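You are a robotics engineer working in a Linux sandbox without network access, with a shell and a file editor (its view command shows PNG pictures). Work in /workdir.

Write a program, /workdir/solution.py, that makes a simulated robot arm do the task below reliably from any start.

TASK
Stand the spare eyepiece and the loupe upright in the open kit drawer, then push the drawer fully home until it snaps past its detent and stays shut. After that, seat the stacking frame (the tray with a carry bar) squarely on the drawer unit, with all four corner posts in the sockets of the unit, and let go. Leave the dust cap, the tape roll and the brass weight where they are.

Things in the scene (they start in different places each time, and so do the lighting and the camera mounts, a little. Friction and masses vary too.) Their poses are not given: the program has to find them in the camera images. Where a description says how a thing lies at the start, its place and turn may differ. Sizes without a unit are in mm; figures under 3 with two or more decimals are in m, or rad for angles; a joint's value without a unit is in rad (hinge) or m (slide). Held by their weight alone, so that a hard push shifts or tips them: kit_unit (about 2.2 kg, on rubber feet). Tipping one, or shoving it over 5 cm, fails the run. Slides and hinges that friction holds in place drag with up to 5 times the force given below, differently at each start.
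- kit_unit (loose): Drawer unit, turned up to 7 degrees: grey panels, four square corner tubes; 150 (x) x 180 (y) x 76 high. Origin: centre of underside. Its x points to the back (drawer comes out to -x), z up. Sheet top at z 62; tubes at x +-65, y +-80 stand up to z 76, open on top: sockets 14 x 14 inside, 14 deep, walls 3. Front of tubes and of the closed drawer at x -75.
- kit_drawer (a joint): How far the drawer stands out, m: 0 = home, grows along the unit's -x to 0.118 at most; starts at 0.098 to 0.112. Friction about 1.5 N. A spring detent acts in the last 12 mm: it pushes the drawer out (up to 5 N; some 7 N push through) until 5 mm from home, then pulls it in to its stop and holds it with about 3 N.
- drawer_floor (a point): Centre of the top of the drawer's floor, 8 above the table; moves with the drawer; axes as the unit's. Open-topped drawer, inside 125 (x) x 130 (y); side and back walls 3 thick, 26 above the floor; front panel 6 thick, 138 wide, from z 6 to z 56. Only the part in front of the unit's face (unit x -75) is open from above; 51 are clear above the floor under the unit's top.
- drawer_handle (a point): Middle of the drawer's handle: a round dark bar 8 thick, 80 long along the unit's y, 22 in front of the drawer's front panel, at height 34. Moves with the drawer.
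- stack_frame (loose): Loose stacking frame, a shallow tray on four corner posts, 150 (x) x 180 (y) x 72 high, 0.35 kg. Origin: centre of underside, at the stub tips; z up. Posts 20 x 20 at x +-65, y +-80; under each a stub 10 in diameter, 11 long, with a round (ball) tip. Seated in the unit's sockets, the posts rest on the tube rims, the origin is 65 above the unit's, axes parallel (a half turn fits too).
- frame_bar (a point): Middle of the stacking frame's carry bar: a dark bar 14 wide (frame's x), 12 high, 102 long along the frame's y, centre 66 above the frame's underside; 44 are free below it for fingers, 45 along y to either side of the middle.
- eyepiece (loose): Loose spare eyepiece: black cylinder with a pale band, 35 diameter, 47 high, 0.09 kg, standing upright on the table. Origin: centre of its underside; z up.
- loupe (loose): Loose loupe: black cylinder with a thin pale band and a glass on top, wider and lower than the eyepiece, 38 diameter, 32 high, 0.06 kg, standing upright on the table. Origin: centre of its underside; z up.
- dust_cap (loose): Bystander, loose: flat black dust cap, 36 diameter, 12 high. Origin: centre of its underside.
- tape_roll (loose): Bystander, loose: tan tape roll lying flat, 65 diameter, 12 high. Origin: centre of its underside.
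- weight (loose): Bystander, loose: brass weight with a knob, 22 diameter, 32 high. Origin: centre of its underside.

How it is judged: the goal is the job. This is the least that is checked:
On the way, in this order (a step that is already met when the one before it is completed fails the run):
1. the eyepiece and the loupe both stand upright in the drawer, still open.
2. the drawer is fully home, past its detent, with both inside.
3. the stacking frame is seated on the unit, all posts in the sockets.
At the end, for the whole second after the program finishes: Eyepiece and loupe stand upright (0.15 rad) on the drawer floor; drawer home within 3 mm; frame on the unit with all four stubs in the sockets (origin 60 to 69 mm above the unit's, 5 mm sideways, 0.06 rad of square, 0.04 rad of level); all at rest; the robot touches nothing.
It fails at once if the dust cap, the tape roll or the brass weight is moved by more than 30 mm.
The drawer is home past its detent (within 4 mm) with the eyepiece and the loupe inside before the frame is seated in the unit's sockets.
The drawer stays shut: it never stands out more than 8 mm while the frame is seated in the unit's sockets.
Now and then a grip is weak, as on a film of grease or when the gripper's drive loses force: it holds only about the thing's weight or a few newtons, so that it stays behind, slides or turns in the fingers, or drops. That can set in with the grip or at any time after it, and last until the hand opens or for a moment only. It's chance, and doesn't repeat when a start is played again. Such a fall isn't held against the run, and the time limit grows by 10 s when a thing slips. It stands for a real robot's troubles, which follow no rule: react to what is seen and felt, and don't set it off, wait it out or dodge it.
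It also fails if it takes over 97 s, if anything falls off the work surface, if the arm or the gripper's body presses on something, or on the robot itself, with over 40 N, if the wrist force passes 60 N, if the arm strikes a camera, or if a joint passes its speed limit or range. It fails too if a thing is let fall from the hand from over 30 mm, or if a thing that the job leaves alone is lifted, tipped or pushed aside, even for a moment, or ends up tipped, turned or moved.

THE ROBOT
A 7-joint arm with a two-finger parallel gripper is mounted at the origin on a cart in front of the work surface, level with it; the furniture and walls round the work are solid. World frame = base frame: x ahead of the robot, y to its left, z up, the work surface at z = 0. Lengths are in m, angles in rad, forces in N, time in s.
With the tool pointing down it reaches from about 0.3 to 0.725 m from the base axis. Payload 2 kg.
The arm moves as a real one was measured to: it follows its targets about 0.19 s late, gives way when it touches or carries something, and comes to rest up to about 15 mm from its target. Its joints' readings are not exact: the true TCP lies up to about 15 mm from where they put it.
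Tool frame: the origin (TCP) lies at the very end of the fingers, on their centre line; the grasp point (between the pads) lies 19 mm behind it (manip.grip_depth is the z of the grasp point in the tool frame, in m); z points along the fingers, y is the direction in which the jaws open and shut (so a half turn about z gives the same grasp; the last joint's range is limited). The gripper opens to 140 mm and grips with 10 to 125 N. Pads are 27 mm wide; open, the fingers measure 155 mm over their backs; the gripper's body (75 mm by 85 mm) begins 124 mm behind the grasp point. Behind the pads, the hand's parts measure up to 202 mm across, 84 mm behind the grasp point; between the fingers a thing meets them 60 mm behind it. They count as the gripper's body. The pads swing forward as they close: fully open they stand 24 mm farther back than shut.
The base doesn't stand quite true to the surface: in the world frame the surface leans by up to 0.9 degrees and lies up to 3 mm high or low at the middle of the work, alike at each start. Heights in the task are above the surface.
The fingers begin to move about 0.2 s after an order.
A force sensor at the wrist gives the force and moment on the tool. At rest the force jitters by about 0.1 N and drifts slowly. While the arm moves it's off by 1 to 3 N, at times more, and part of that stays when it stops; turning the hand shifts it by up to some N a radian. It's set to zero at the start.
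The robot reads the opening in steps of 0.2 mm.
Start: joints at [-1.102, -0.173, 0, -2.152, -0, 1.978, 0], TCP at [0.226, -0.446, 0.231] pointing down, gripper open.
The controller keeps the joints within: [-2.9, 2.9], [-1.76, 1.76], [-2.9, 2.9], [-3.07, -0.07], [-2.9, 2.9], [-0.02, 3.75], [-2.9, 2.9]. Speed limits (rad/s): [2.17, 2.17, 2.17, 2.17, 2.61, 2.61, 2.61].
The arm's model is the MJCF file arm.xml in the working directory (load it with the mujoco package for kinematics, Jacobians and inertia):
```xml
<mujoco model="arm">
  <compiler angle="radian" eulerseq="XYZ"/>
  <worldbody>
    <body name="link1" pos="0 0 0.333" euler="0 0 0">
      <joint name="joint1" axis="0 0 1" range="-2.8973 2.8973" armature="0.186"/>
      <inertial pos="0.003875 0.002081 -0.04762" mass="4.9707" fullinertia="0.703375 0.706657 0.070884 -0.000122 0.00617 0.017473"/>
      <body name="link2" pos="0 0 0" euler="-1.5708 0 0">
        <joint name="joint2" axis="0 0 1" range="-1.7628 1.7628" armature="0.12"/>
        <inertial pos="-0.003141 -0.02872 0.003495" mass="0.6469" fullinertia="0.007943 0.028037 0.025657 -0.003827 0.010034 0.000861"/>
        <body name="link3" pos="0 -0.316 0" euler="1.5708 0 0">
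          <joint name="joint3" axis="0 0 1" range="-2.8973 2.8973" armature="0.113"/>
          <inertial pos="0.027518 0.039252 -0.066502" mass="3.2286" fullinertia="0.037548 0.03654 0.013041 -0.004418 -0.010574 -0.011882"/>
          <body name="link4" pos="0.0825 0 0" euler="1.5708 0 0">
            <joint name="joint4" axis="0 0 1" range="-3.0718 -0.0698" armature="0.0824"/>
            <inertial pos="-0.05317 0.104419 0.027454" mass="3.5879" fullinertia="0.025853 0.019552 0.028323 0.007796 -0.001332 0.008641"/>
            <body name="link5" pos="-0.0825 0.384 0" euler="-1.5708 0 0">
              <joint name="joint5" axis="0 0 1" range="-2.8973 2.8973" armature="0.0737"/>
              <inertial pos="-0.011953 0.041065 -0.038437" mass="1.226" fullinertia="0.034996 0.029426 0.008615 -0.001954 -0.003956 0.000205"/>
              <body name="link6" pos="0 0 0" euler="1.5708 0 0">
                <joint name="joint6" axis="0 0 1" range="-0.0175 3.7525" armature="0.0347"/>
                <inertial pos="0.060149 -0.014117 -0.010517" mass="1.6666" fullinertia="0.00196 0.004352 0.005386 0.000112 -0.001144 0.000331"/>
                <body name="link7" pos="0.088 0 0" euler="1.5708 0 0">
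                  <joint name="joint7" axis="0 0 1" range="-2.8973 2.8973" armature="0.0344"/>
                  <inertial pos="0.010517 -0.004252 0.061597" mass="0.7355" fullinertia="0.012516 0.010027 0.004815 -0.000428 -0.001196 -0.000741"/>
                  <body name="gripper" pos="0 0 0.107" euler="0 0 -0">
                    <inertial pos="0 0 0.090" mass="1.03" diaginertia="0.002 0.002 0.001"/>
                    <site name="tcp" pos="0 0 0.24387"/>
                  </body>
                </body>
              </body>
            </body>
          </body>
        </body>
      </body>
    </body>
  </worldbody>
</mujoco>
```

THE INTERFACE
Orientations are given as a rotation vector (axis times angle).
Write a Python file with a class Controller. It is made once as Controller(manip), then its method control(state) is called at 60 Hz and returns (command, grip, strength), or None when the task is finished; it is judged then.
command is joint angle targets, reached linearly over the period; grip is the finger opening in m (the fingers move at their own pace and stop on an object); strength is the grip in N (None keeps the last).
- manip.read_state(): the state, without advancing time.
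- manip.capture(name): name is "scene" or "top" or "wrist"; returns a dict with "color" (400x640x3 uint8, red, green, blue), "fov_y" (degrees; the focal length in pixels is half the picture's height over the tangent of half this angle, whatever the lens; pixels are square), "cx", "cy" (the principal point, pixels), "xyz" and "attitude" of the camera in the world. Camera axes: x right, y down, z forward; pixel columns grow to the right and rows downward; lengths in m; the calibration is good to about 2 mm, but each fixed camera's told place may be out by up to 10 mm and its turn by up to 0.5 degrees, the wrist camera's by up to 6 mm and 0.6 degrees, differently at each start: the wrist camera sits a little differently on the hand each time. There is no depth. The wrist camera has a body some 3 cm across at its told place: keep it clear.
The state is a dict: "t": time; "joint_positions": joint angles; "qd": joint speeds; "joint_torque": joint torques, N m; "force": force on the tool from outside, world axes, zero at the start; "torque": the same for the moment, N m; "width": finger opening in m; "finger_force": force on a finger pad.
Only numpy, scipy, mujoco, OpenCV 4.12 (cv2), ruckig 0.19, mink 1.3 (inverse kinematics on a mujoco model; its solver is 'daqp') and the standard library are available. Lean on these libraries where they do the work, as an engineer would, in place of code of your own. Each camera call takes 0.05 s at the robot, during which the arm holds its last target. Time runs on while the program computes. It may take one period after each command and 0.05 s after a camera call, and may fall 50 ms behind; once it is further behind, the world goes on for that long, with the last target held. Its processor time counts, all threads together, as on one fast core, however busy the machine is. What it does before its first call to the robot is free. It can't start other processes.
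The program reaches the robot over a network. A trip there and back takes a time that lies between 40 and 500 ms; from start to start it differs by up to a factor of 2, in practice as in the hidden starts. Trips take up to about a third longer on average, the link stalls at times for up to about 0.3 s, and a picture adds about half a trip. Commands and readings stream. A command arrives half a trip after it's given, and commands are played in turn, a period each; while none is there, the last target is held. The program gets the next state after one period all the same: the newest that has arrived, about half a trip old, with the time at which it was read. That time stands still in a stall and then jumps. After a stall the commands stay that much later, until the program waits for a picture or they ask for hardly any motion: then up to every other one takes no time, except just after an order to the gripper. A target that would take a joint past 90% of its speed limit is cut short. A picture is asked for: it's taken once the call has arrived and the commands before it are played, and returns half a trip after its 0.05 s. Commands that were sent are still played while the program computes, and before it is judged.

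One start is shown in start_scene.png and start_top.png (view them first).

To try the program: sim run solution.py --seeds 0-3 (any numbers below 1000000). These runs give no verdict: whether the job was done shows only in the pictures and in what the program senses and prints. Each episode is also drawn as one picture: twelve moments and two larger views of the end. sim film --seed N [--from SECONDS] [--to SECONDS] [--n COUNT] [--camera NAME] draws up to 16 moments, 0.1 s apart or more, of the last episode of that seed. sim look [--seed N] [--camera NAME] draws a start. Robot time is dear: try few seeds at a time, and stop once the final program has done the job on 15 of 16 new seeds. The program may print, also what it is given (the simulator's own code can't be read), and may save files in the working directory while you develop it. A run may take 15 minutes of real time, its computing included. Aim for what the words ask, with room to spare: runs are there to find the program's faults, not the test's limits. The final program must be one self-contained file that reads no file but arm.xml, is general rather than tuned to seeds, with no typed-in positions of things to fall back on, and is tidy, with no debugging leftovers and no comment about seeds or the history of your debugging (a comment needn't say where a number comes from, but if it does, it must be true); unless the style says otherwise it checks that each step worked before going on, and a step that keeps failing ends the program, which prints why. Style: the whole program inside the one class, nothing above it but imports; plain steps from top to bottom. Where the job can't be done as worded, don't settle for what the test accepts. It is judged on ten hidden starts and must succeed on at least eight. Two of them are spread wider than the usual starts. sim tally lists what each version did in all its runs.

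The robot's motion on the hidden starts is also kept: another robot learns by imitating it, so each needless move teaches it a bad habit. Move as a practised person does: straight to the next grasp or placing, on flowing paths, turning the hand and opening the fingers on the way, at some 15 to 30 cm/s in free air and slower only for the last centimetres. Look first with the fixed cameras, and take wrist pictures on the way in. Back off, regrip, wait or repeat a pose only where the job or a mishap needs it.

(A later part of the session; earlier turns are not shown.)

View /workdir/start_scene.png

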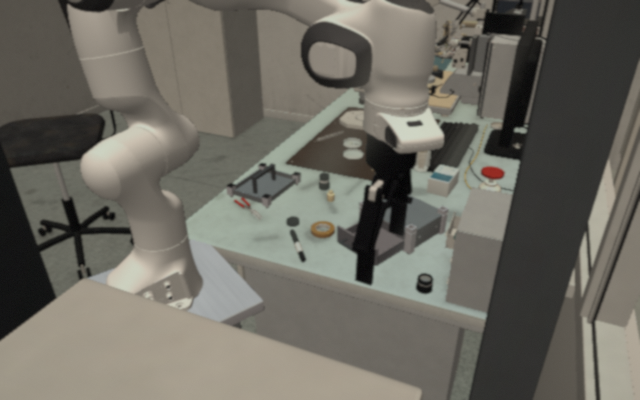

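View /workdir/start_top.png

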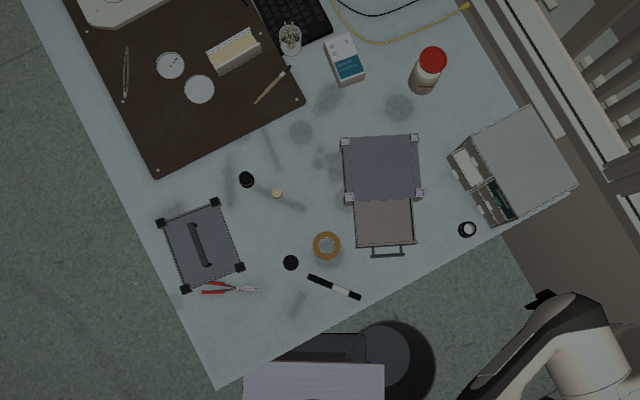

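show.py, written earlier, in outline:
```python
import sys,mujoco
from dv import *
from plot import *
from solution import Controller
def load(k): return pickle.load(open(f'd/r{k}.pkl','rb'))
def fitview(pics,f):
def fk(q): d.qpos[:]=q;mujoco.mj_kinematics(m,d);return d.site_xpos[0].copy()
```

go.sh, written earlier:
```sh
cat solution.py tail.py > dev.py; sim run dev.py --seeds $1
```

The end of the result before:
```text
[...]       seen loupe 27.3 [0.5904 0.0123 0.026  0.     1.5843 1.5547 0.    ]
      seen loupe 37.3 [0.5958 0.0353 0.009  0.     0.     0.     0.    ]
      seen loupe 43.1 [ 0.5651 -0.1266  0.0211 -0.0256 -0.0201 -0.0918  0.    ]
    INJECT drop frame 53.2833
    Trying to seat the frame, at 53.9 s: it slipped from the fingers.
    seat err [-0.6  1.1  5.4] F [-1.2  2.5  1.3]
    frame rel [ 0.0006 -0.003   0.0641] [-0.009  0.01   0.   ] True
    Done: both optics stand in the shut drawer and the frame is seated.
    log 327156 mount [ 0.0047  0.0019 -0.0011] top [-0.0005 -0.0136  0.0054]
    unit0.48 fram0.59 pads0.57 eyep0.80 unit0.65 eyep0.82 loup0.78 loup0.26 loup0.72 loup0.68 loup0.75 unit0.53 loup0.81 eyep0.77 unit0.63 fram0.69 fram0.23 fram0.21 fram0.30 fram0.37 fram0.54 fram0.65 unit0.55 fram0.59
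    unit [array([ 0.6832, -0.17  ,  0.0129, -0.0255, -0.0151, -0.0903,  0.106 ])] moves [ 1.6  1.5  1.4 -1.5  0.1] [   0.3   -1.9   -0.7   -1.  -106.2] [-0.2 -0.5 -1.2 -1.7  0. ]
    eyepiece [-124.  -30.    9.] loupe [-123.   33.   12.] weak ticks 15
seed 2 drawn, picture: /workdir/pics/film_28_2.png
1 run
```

```bash
cd /workdir && sim run solution.py --seeds 100-103
```

```text
seed 100: ran (28.87 s, 0.82 s of it while the program computed)
  peaks (forces smoothed over 0.04 s; joint_speed as a share of its limit): {'wrist_N': 9.19, 'joint_speed': 0.41}
  printed:
    Done: both optics stand in the shut drawer and the frame is seated.
seed 101: ran (29.2 s, 0.73 s of it while the program computed)
  peaks (forces smoothed over 0.04 s; joint_speed as a share of its limit): {'wrist_N': 10.65, 'joint_speed': 0.66}
  printed:
    Done: both optics stand in the shut drawer and the frame is seated.
seed 102: ran (29.78 s, 0.78 s of it while the program computed)
  peaks (forces smoothed over 0.04 s; joint_speed as a share of its limit): {'wrist_N': 21.68, 'joint_speed': 0.44}
  printed:
    Done: both optics stand in the shut drawer and the frame is seated.
seed 103: ran (36.07 s, 0.78 s of it while the program computed)
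  peaks (forces smoothed over 0.04 s; joint_speed as a share of its limit): {'wrist_N': 6.84, 'joint_speed': 0.75}
  printed:
    Trying to stow the loupe, at 4.5 s: it slipped from the fingers.
    Trying to seat the frame, at 27.1 s: it slipped from the fingers.
    Done: both optics stand in the shut drawer and the frame is seated.
seed 100 drawn, picture: /workdir/pics/film_32_100.png
seed 101 drawn, picture: /workdir/pics/film_32_101.png
seed 102 drawn, picture: /workdir/pics/film_32_102.png
seed 103 drawn, picture: /workdir/pics/film_32_103.png
4 run
```

View /workdir/pics/film_32_102.png

View /workdir/pics/film_32_103.png

```bash
cd /workdir && sim tally | tail -4
```

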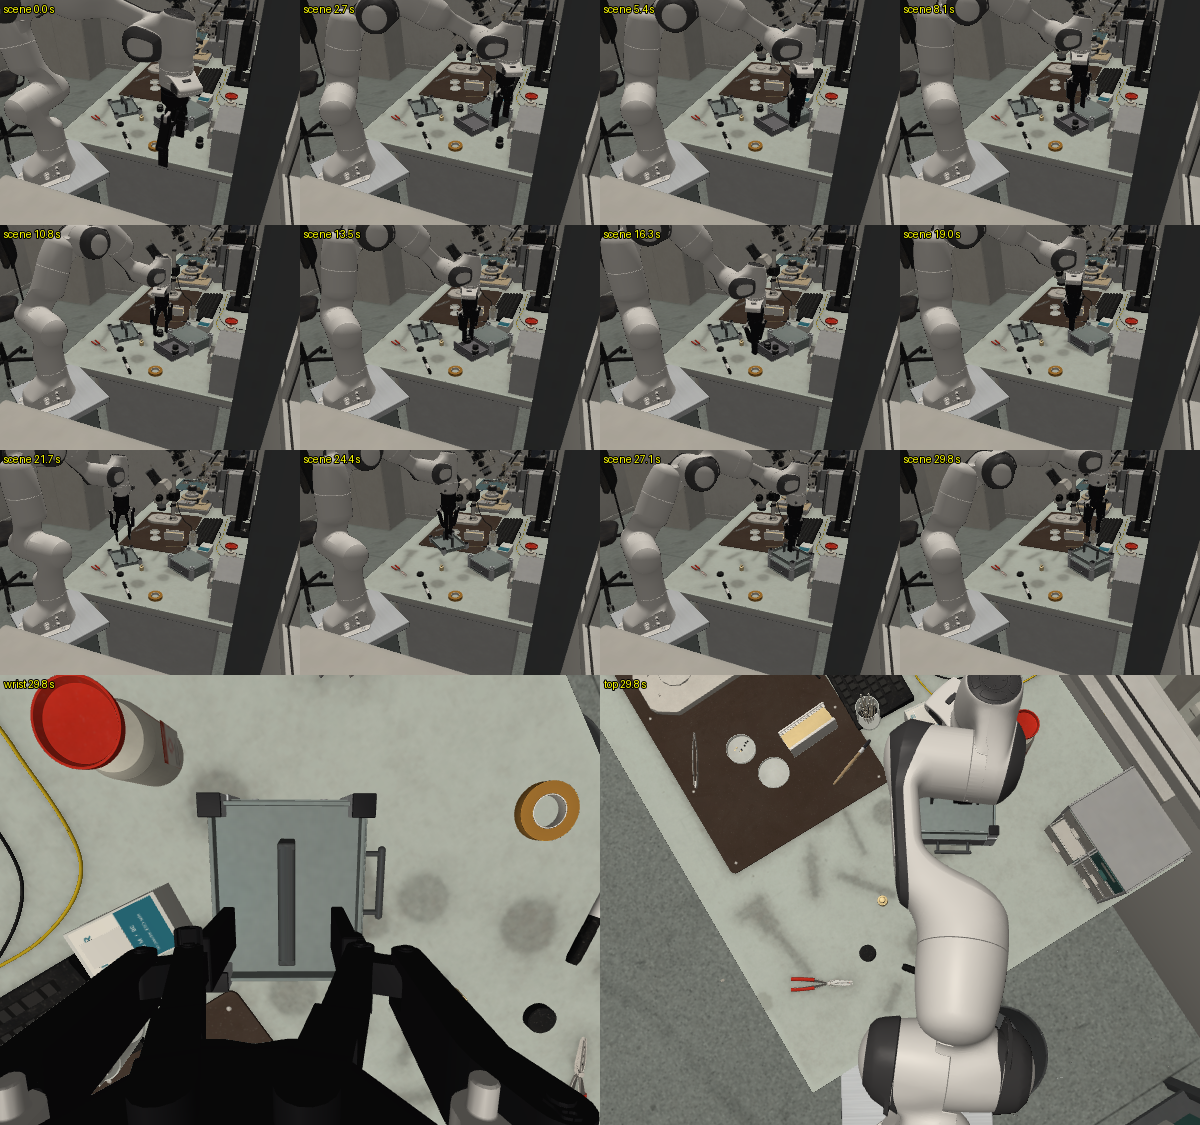

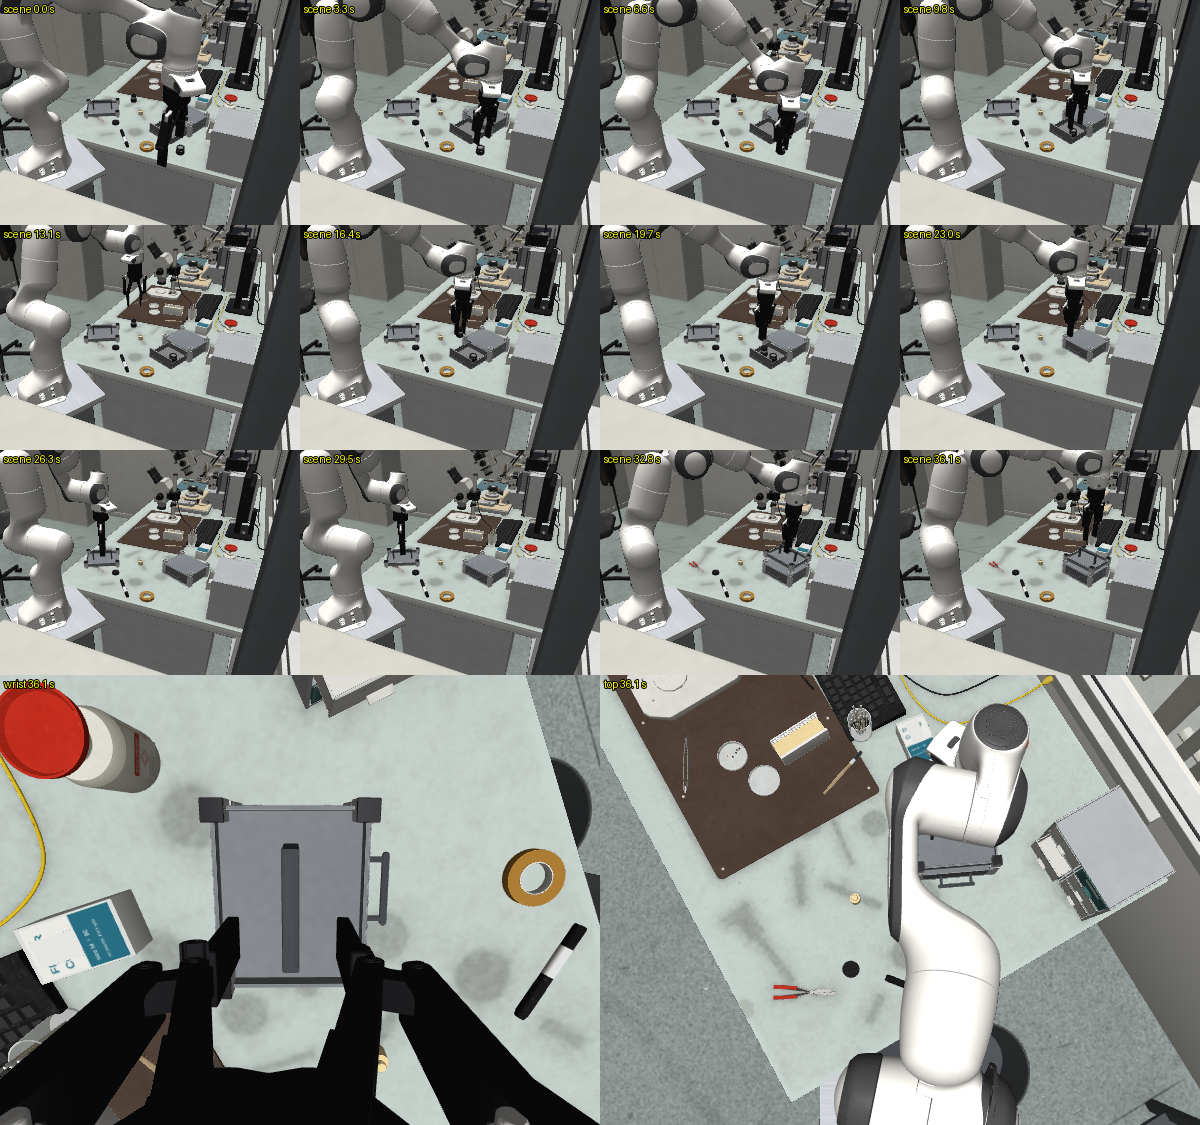

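```text
version 11, dev.py: 6 runs, on seeds 20-25; peak wrist force 11 N, highest fall 1 mm, largest shift of a thing to be left alone 0 mm
version 12, dev.py: 1 runs, on seeds 24; peak wrist force 11 N, highest fall 1 mm, largest shift of a thing to be left alone 0 mm
version 13, dev_drop.py: 1 runs, on seeds 2; peak wrist force 9 N, highest fall 61 mm, largest shift of a thing to be left alone 0 mm
version 14, solution.py as it stands: 4 runs, on seeds 100-103; peak wrist force 22 N, highest fall 2 mm, largest shift of a thing to be left alone 0 mm
```

```bash
cd /workdir && sh go.sh 102-102 | tee o.txt; python show.py $(grep -o 'log [0-9]*' o.txt | cut -d' ' -f2)
```

View /workdir/m2.png

```text
seed 102: ran (29.82 s, 0.81 s of it while the program computed)
  peaks (forces smoothed over 0.04 s; joint_speed as a share of its limit): {'wrist_N': 26.56, 'joint_speed': 0.44}
  printed:
    seat err [-0.7  0.8  3.1] F [ 0.5 -1.4 -3.2]
    frame rel [-0.0004 -0.0009  0.0637] [-0.0047  0.0126 -0.0001] True
    Done: both optics stand in the shut drawer and the frame is seated.
    log 347272 mount [-0.0016  0.0003 -0.0052] top [-0.0047 -0.0172  0.0056]
    unit0.53 fram0.60 pads0.52 eyep0.82 unit0.60 eyep0.81 loup0.80 unit0.59 loup0.81 eyep0.74 unit0.65 fram0.72 fram0.65 unit0.55 fram0.69
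    unit [array([ 0.6902, -0.1059,  0.0127, -0.0239, -0.0146, -0.0335,  0.1072])] moves [ 1.7  1.8  1.4 -0.2 -0.2] [   0.7   -2.    -0.9   -3.1 -107. ] [-0.2 -2.9 -1.3 -1.2  0. ]
    eyepiece [-127.  -29.    8.] loupe [-124.   36.   12.] weak ticks 44
seed 102 drawn, picture: /workdir/pics/film_33_102.png
1 run
```

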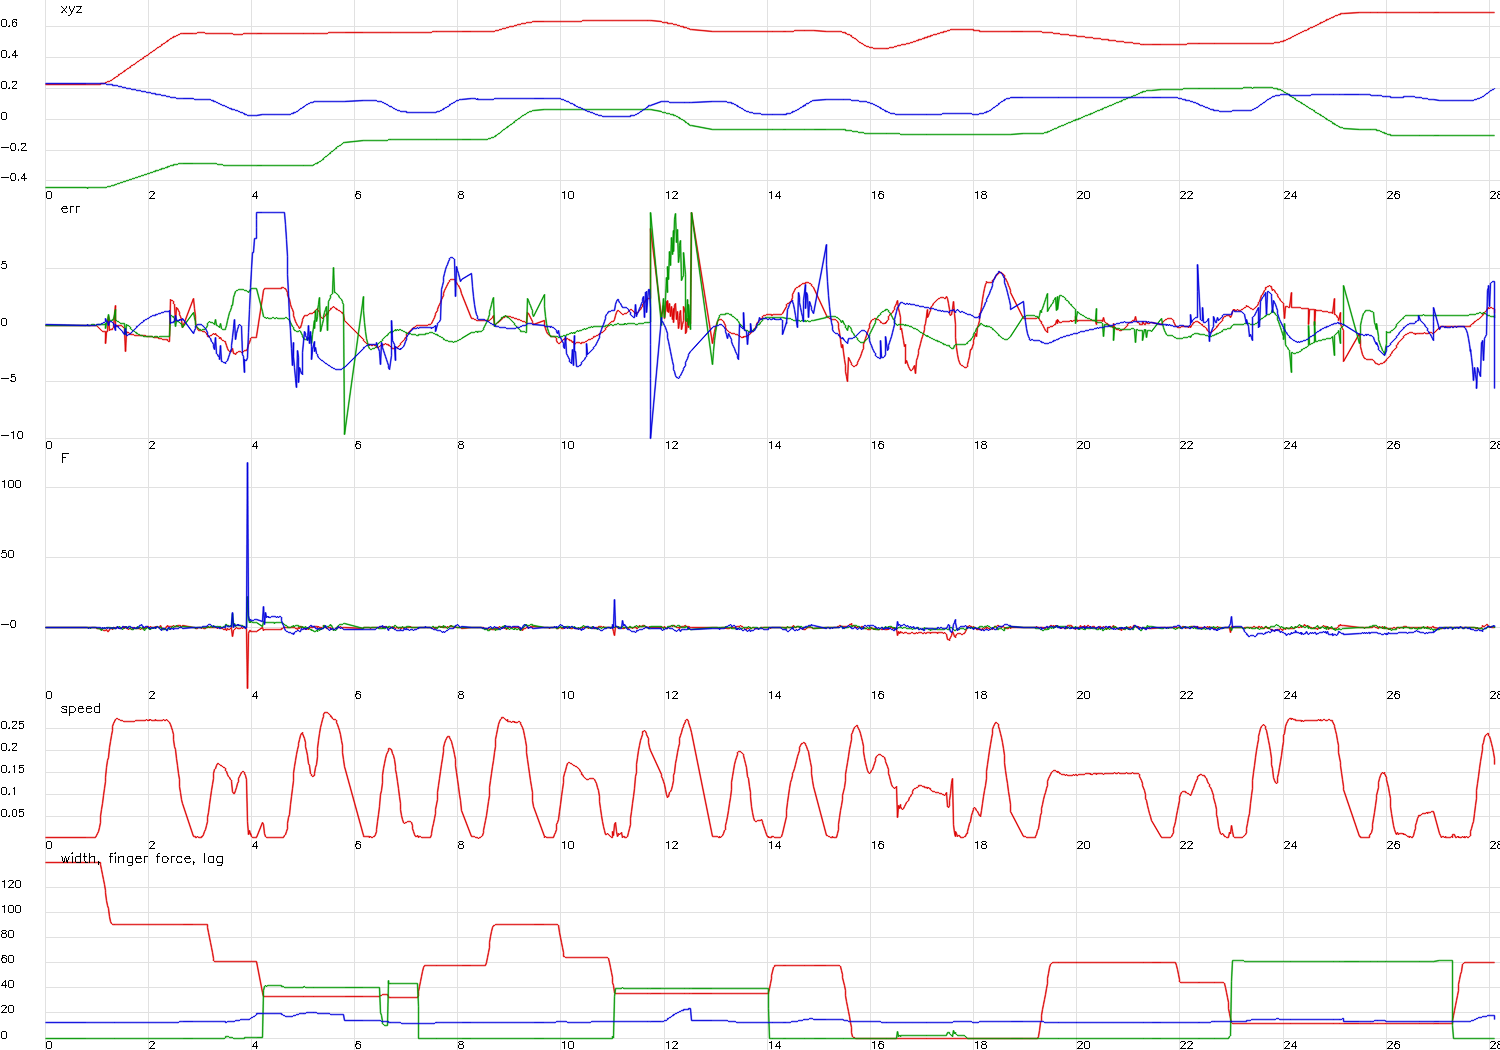

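View /workdir/m.png

```bash
cd /workdir && sim film --seed 102 --from 3.2 --to 4.4 --n 6 --camera wrist; sim film --seed 102 --from 3.2 --to 4.4 --n 6 --camera scene; sim film --seed 102 --from 3.9 --to 4.2 --n 2 --camera top
```

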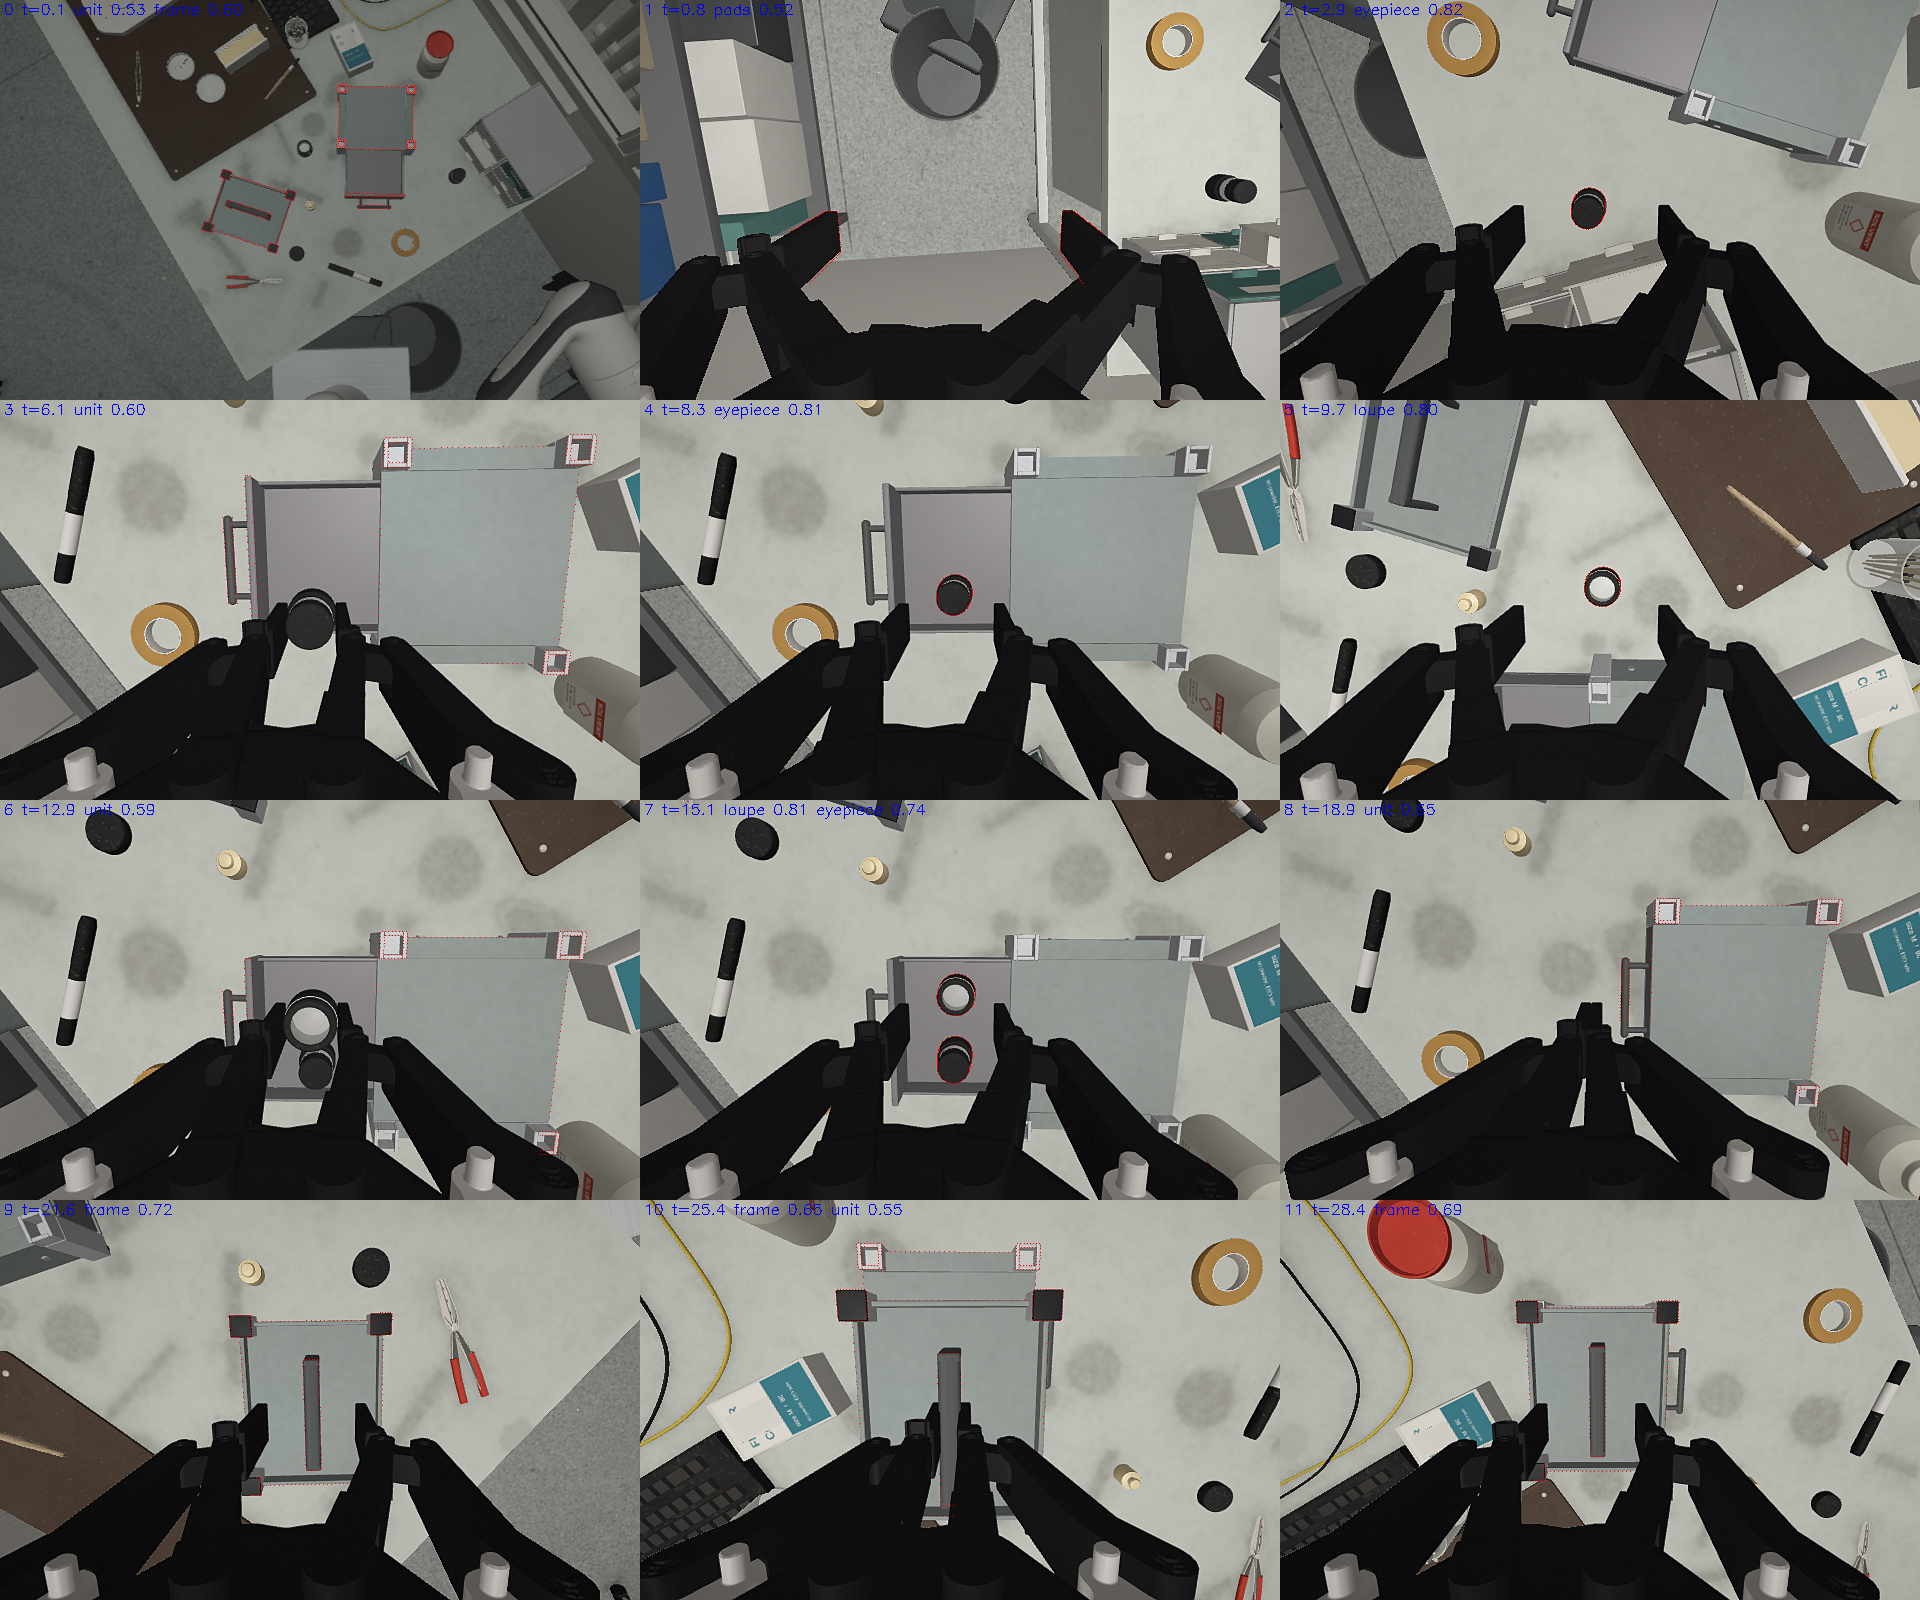

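```text
picture: /workdir/pics/part_2_102.png
picture: /workdir/pics/part_3_102.png
picture: /workdir/pics/part_4_102.png
```

View /workdir/pics/part_2_102.png

View /workdir/pics/part_3_102.png

```bash
cd /workdir && cat > t3.py <<'E'
from show import *
from types import SimpleNamespace
from itertools import product
log,pics,fits=load(347272)
c=Controller(SimpleNamespace(read_state=lambda:pics[0]['st'],capture=lambda n:pics[0]));c.survey()
print(c.top.xyz,c.top.focal)
for l in log:
    if 3.4<l[0]['t']<4.3:
        c.state=l[0];print(round(l[0]['t'],2),c.hand()[0].round(4),l[2].round(3),l[0]['force'].round(1),l[0]['torque'].round(2),round(l[0]['width'],3),round(l[0]['finger_force'],1))
c.record('eyepiece',fits[3]['pose'])
th=c.things['eyepiece'];print(th,c.drawer_yaw())
cl=c.clutter(th)
fingers = list(product(np.arange(-0.018, 0.019, 0.004), np.arange(0.028, 0.05, 0.003), [0.03]))
knuckles = list(product(np.arange(-0.03, 0.031, 0.005), np.arange(0.05, 0.1, 0.005), [0.1]))
for d in np.arange(-1.5,1.6,.15):
    yaw=c.drawer_yaw()+d;sides=[np.r_[th[:3],0,0,t,0] for t in(yaw,yaw+np.pi)]
    print(round(d,2),[np.round([cl(c.place(s,p)).mean() for s in sides],2) for p in(fingers,knuckles)])
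v=c.top
edges = cv2.magnitude(cv2.Sobel(v.grey, cv2.CV_32F, 1, 0), cv2.Sobel(v.grey, cv2.CV_32F, 0, 1)) > 0.5
im=cv2.convertScaleAbs(pics[0]['color'][...,::-1],alpha=1.5);e=im.copy();e[edges]=(0,0,255)
cv2.imwrite('m.png',cv2.resize(np.hstack([im[60:300,380:620],e[60:300,380:620]]),None,fx=3.5,fy=3.5))
E
python t3.py
```

View /workdir/m.png

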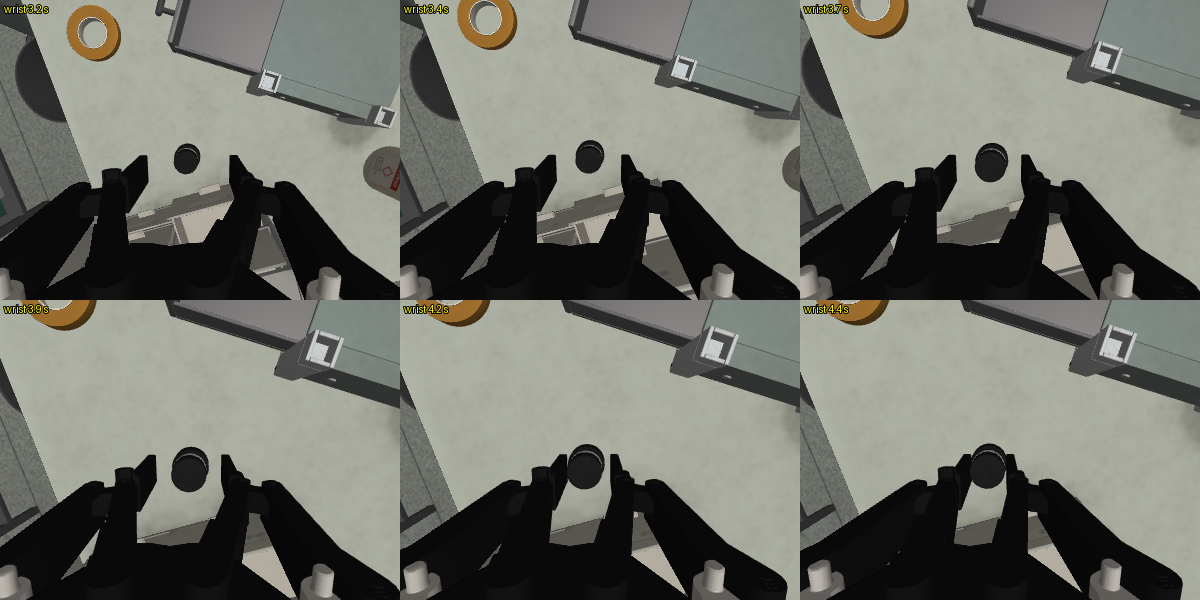

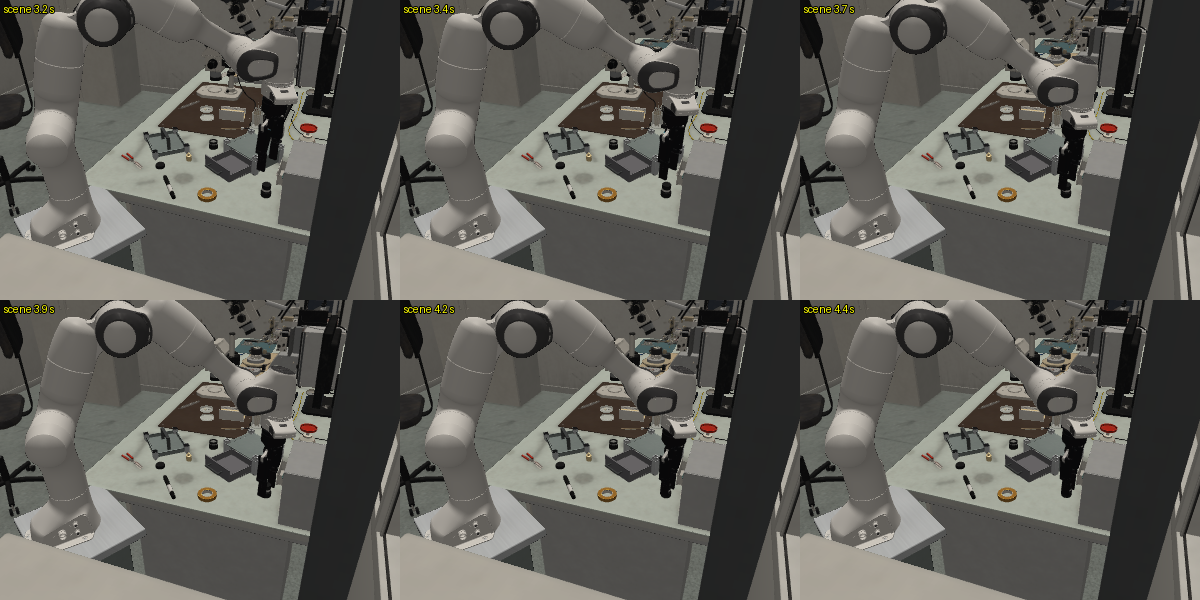

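```text
[0.3473 0.0122 1.3989] 585.477290013343
3.42 [ 0.5535 -0.2957  0.0937] [ 0.553 -0.301  0.066 -1.316  0.     0.   ] [-0.7  0.2  0.1] [-0.01 -0.06 -0.  ] 0.061 0.0
3.44 [ 0.5532 -0.2965  0.0912] [ 0.553 -0.301  0.064 -1.316  0.     0.   ] [-0.2  0.4  0.2] [-0.02 -0.05  0.  ] 0.061 0.0
3.46 [ 0.553  -0.2973  0.0886] [ 0.553 -0.301  0.062 -1.316  0.     0.   ] [-1.   1.1  0. ] [-0.02 -0.05  0.  ] 0.061 0.0
3.48 [ 0.5527 -0.298   0.086 ] [ 0.553 -0.301  0.059 -1.316  0.     0.   ] [-0.9  1.2 -0.2] [-0.03 -0.05  0.01] 0.061 0.0
3.49 [ 0.5525 -0.2987  0.0834] [ 0.553 -0.301  0.057 -1.316  0.     0.   ] [-0.7  0.7  0.4] [ 0.03 -0.03  0.01] 0.061 0.2
3.51 [ 0.5523 -0.2992  0.0809] [ 0.553 -0.301  0.055 -1.316  0.     0.   ] [-1.4  2.6  1.9] [0.82 0.08 0.07] 0.061 1.4
3.52 [ 0.5519 -0.2994  0.0784] [ 0.553 -0.301  0.052 -1.316  0.     0.   ] [-1.6  2.2  1.8] [0.81 0.2  0.09] 0.061 1.5
3.54 [ 0.5515 -0.2995  0.076 ] [ 0.553 -0.301  0.05  -1.316  0.     0.   ] [-0.6  1.3  1.1] [0.6  0.2  0.07] 0.061 1.1
3.56 [ 0.5512 -0.2994  0.0736] [ 0.553 -0.301  0.048 -1.316  0.     0.   ] [-1.2  1.3  0.6] [0.44 0.16 0.05] 0.061 0.8
3.58 [ 0.5511 -0.2994  0.0713] [ 0.553 -0.301  0.045 -1.316  0.     0.   ] [-1.1  1.2  0.7] [0.38 0.13 0.04] 0.061 0.7
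3.59 [ 0.551  -0.2993  0.0691] [ 0.553 -0.301  0.043 -1.316  0.     0.   ] [-0.8  1.4  0.8] [0.35 0.1  0.04] 0.061 0.6
3.61 [ 0.551  -0.2993  0.0669] [ 0.553 -0.301  0.041 -1.316  0.     0.   ] [0.1 1.1 1. ] [0.38 0.08 0.04] 0.061 0.6
3.62 [ 0.551  -0.2992  0.0647] [ 0.553 -0.301  0.038 -1.316  0.     0.   ] [-0.4  1.   1.6] [0.42 0.09 0.04] 0.061 0.7
3.64 [ 0.5511 -0.2993  0.0629] [ 0.553 -0.301  0.036 -1.316  0.     0.   ] [-6.5 10.5 10.7] [3.24 1.37 0.48] 0.061 0.0
3.66 [ 0.5507 -0.2986  0.0614] [ 0.553 -0.301  0.034 -1.316  0.     0.   ] [-2.1  1.   0.5] [0.01 0.46 0.01] 0.061 0.0
3.67 [ 0.5507 -0.2983  0.0597] [ 0.553 -0.301  0.031 -1.316  0.     0.   ] [-1.3  3.1  2.5] [0.82 0.18 0.08] 0.061 0.0
3.69 [ 0.5506 -0.2981  0.058 ] [ 0.553 -0.301  0.029 -1.316  0.     0.   ] [-0.3  1.1  1.8] [0.23 0.01 0.09] 0.061 0.0
3.71 [ 0.5507 -0.298   0.0562] [ 0.553 -0.301  0.027 -1.316  0.     0.   ] [-0.1  1.8  1.4] [0.43 0.08 0.04] 0.061 0.0
3.73 [ 0.5508 -0.298   0.0542] [ 0.553 -0.301  0.025 -1.316  0.     0.   ] [-0.6  1.8  2. ] [0.38 0.11 0.04] 0.061 0.0
3.74 [ 0.5508 -0.2979  0.0521] [ 0.553 -0.301  0.023 -1.316  0.     0.   ] [-0.6  1.7  1.7] [0.39 0.11 0.05] 0.061 0.0
3.76 [ 0.5508 -0.2979  0.0499] [ 0.553 -0.301  0.022 -1.316  0.     0.   ] [-0.4  1.7  2.3] [0.39 0.11 0.05] 0.061 0.0
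3.77 [ 0.5508 -0.2979  0.0476] [ 0.553 -0.301  0.02  -1.316  0.     0.   ] [-0.5  1.7  1.6] [0.38 0.11 0.05] 0.061 0.0
3.79 [ 0.5508 -0.2979  0.0452] [ 0.553 -0.301  0.019 -1.316  0.     0.   ] [-0.3  1.7  1.6] [0.32 0.13 0.04] 0.061 0.0
3.81 [ 0.5508 -0.2979  0.0428] [ 0.553 -0.301  0.018 -1.316  0.     0.   ] [-0.1  1.8  0.5] [0.28 0.11 0.05] 0.061 0.0
3.83 [ 0.5508 -0.2979  0.0403] [ 0.553 -0.301  0.017 -1.316  0.     0.   ] [-0.7  1.3  0.6] [0.27 0.09 0.03] 0.061 0.0
3.84 [ 0.5509 -0.298   0.0378] [ 0.553 -0.301  0.017 -1.316  0.     0.   ] [0.3 0.8 1.2] [0.29 0.08 0.05] 0.061 0.0
3.87 [ 0.5509 -0.298   0.0341] [ 0.553 -0.301  0.016 -1.316  0.     0.   ] [ 0.1  1.2 -0. ] [0.31 0.08 0.05] 0.061 0.0
3.88 [ 0.5509 -0.298   0.0328] [ 0.553 -0.301  0.016 -1.316  0.     0.   ] [-0.1  0.9  0.6] [0.3  0.09 0.04] 0.061 0.0
3.89 [ 0.5509 -0.298   0.0304] [ 0.553 -0.301  0.016 -1.316  0.     0.   ] [-0.2  0.5 -0.2] [0.3  0.1  0.04] 0.061 0.1
3.91 [ 0.551  -0.298   0.0282] [ 0.553 -0.301  0.016 -1.316  0.     0.   ] [-0.2  1.  -0.1] [0.34 0.11 0.05] 0.061 0.2
3.92 [ 0.5511 -0.2981  0.0262] [ 0.553 -0.301  0.016 -1.316  0.     0.   ] [-43.1  22.3 118.5] [5.95 6.32 0.76] 0.061 0.2
3.94 [ 0.5515 -0.2982  0.0264] [ 0.553 -0.301  0.016 -1.316  0.     0.   ] [-3.8  6.3  8.7] [1.75 0.61 0.23] 0.061 0.5
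3.96 [ 0.5517 -0.298   0.0264] [ 0.553 -0.301  0.016 -1.316  0.     0.   ] [-2.   3.9  5.4] [0.91 0.43 0.1 ] 0.061 0.4
3.98 [ 0.5519 -0.298   0.0264] [ 0.553 -0.301  0.016 -1.316  0.     0.   ] [-2.1  4.8  5.8] [1.23 0.41 0.14] 0.061 0.5
3.99 [ 0.552  -0.2979  0.0265] [ 0.553 -0.301  0.016 -1.316  0.     0.   ] [-3.   3.7  5.4] [0.9  0.62 0.15] 0.061 0.4
4.01 [ 0.5521 -0.2978  0.0265] [ 0.553 -0.301  0.016 -1.316  0.     0.   ] [-2.4  4.2  5.5] [1.2  0.44 0.14] 0.061 0.4
4.03 [ 0.5521 -0.2978  0.0265] [ 0.553 -0.301  0.016 -1.316  0.     0.   ] [-2.7  3.7  5.5] [0.97 0.58 0.14] 0.061 0.5
4.04 [ 0.5521 -0.2978  0.0265] [ 0.553 -0.301  0.016 -1.316  0.     0.   ] [-2.9  4.1  5.5] [1.14 0.49 0.15] 0.061 0.5
4.06 [ 0.5521 -0.2978  0.0265] [ 0.553 -0.301  0.016 -1.316  0.     0.   ] [-2.9  4.1  5.6] [1.11 0.52 0.16] 0.061 0.5
4.08 [ 0.5521 -0.2978  0.0265] [ 0.553 -0.301  0.016 -1.316  0.     0.   ] [-3.   3.9  5.6] [1.06 0.56 0.15] 0.061 0.5
4.09 [ 0.5521 -0.2978  0.0265] [ 0.553 -0.301  0.016 -1.316  0.     0.   ] [-3.   4.1  5.9] [1.1  0.53 0.15] 0.061 0.5
4.11 [ 0.5522 -0.2978  0.0265] [ 0.553 -0.301  0.016 -1.316  0.     0.   ] [-2.9  4.   5.7] [1.07 0.55 0.16] 0.061 0.5
4.11 [ 0.5522 -0.2978  0.0265] [ 0.553 -0.301  0.016 -1.316  0.     0.   ] [-2.9  4.   5.7] [1.07 0.55 0.16] 0.061 0.5
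4.11 [ 0.5522 -0.2978  0.0265] [ 0.553 -0.301  0.016 -1.316  0.     0.   ] [-2.9  4.   5.7] [1.07 0.55 0.16] 0.061 0.5
4.11 [ 0.5522 -0.2978  0.0265] [ 0.553 -0.301  0.016 -1.316  0.     0.   ] [-2.9  4.   5.7] [1.07 0.55 0.16] 0.061 0.5
4.11 [ 0.5522 -0.2978  0.0265] [ 0.553 -0.301  0.016 -1.316  0.     0.   ] [-2.9  4.   5.7] [1.07 0.55 0.16] 0.061 0.5
4.11 [ 0.5522 -0.2978  0.0265] [ 0.553 -0.301  0.016 -1.316  0.     0.   ] [-2.9  4.   5.7] [1.07 0.55 0.16] 0.061 0.5
4.11 [ 0.5522 -0.2978  0.0265] [ 0.553 -0.301  0.016 -1.316  0.     0.   ] [-2.9  4.   5.7] [1.07 0.55 0.16] 0.061 0.5
4.22 [ 0.5556 -0.2998  0.0284] [ 0.553 -0.301  0.016 -1.316  0.     0.   ] [-0.1  0.9  4.6] [ 0.04 -0.07  0.06] 0.037 0.2
4.24 [ 0.5562 -0.3003  0.0287] [ 0.553 -0.301  0.016 -1.316  0.     0.   ] [-1.8  4.7 15.3] [ 1.61  0.9  -0.01] 0.033 37.8
4.26 [ 0.5564 -0.3004  0.0289] [ 0.553 -0.301  0.016 -1.316  0.     0.   ] [-1.3  4.2  2.4] [1.1  0.35 0.08] 0.033 40.6
4.28 [ 0.5564 -0.3004  0.0288] [ 0.553 -0.301  0.016 -1.316  0.     0.   ] [-1.   3.6 10.9] [0.98 0.5  0.05] 0.033 41.8
4.29 [ 0.5564 -0.3005  0.0289] [ 0.553 -0.301  0.016 -1.316  0.     0.   ] [-1.4  3.6  7.6] [0.93 0.57 0.1 ] 0.033 41.3
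[ 0.5532 -0.3011  0.0056  0.      0.      0.      0.    ] -1.616099199992601
-1.5 [array([0.2, 0. ], dtype=float32), array([0.59, 0.  ], dtype=float32)]
-1.35 [array([0.26, 0.  ], dtype=float32), array([0.54, 0.  ], dtype=float32)]
-1.2 [array([0.34, 0.  ], dtype=float32), array([0.55, 0.  ], dtype=float32)]
-1.05 [array([0.39, 0.  ], dtype=float32), array([0.52, 0.  ], dtype=float32)]
-0.9 [array([0.35, 0.  ], dtype=float32), array([0.46, 0.  ], dtype=float32)]
-0.75 [array([0.28, 0.  ], dtype=float32), array([0.39, 0.  ], dtype=float32)]
-0.6 [array([0.23, 0.  ], dtype=float32), array([0.43, 0.  ], dtype=float32)]
-0.45 [array([0.18, 0.  ], dtype=float32), array([0.51, 0.  ], dtype=float32)]
-0.3 [array([0.11, 0.  ], dtype=float32), array([0.48, 0.  ], dtype=float32)]
-0.15 [array([0.05, 0.  ], dtype=float32), array([0.43, 0.  ], dtype=float32)]
-0.0 [array([0., 0.], dtype=float32), array([0.38, 0.  ], dtype=float32)]
0.15 [array([0., 0.], dtype=float32), array([0.33, 0.  ], dtype=float32)]
0.3 [array([0., 0.], dtype=float32), array([0.21, 0.  ], dtype=float32)]
0.45 [array([0., 0.], dtype=float32), array([0.12, 0.  ], dtype=float32)]
0.6 [array([0., 0.], dtype=float32), array([0.05, 0.07], dtype=float32)]
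0.75 [array([0., 0.], dtype=float32), array([0.01, 0.2 ], dtype=float32)]
0.9 [array([0., 0.], dtype=float32), array([0.  , 0.32], dtype=float32)]
1.05 [array([0., 0.], dtype=float32), array([0. , 0.4], dtype=float32)]
1.2 [array([0.  , 0.01], dtype=float32), array([0.  , 0.55], dtype=float32)]
1.35 [array([0.  , 0.08], dtype=float32), array([0.  , 0.62], dtype=float32)]
1.5 [array([0.  , 0.15], dtype=float32), array([0.  , 0.62], dtype=float32)]
```

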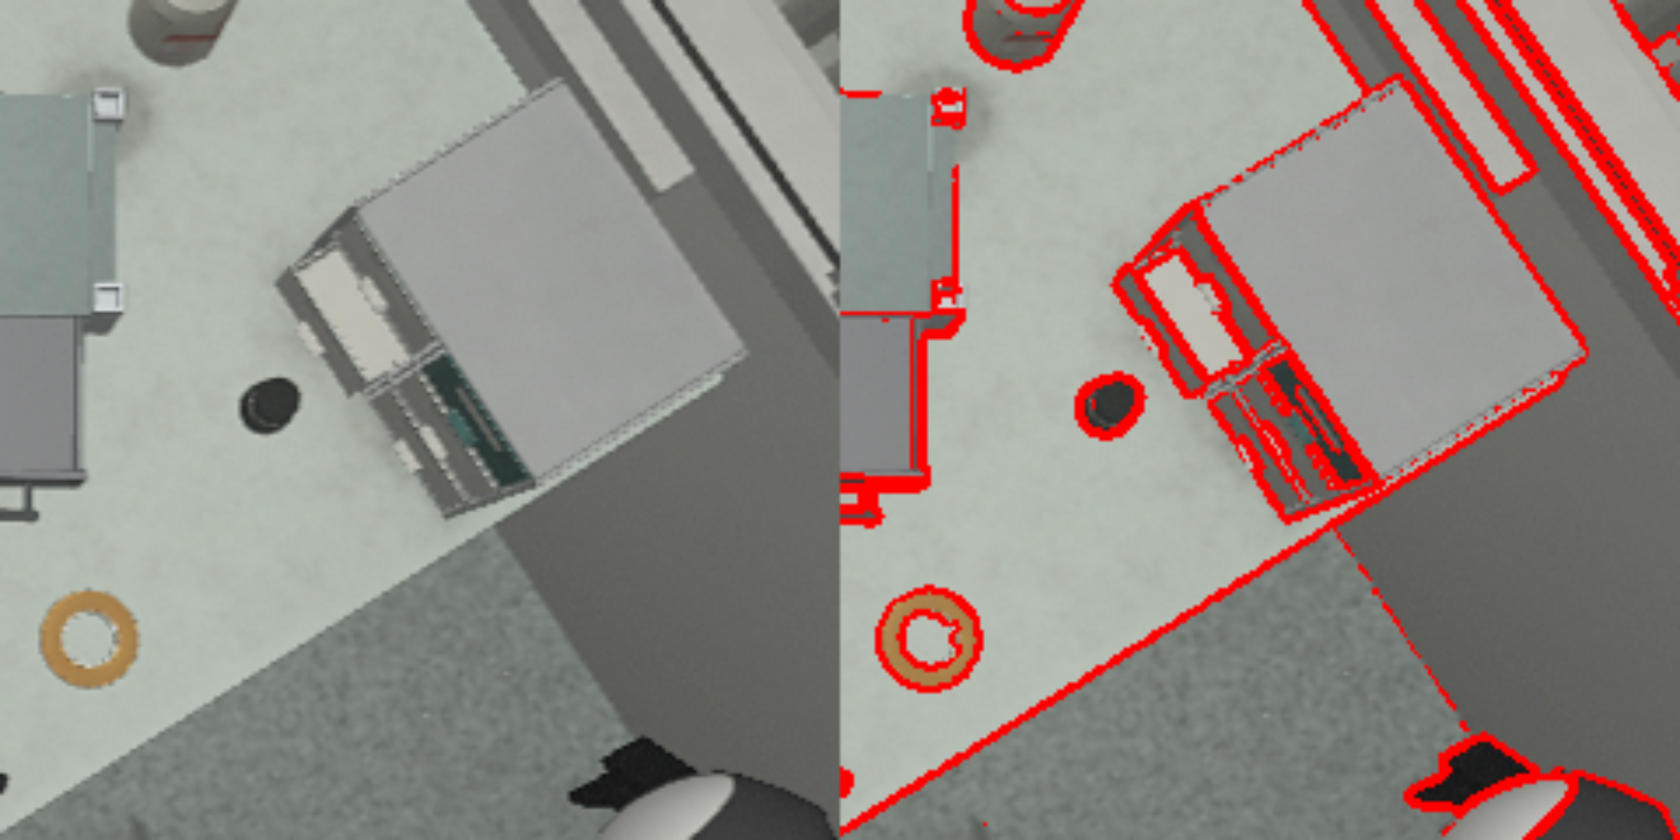

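```bash
cd /workdir && cat > t4.py <<'E'
from show import *
log,pics,fits=load(347272)
a=cv2.resize(pics[1]['color'][140:400,440:640,::-1],None,fx=3.5,fy=3.5,interpolation=cv2.INTER_CUBIC)
b=cv2.resize(pics[2]['color'][140:400,180:480,::-1],None,fx=3.5,fy=3.5,interpolation=cv2.INTER_CUBIC)
cv2.imwrite('m.png',np.hstack([a,b]))
for i in (0,1,2): print(pics[i]['xyz'],pics[i]['attitude'],pics[i]['fov_y'])
E
python t4.py; ls pics | grep -c look_; ls d | wc -l
```

View /workdir/m.png

```text
[0.3473 0.0122 1.3989] [-2.1294  2.189  -0.1023] 37.72050197237693
[ 0.2058 -0.3824  0.4537] [2.8651 0.6842 0.0696] 61.23422883543254
[ 0.5505 -0.2174  0.3536] [2.9164 0.3724 0.0403] 61.23422883543254
64
24
```

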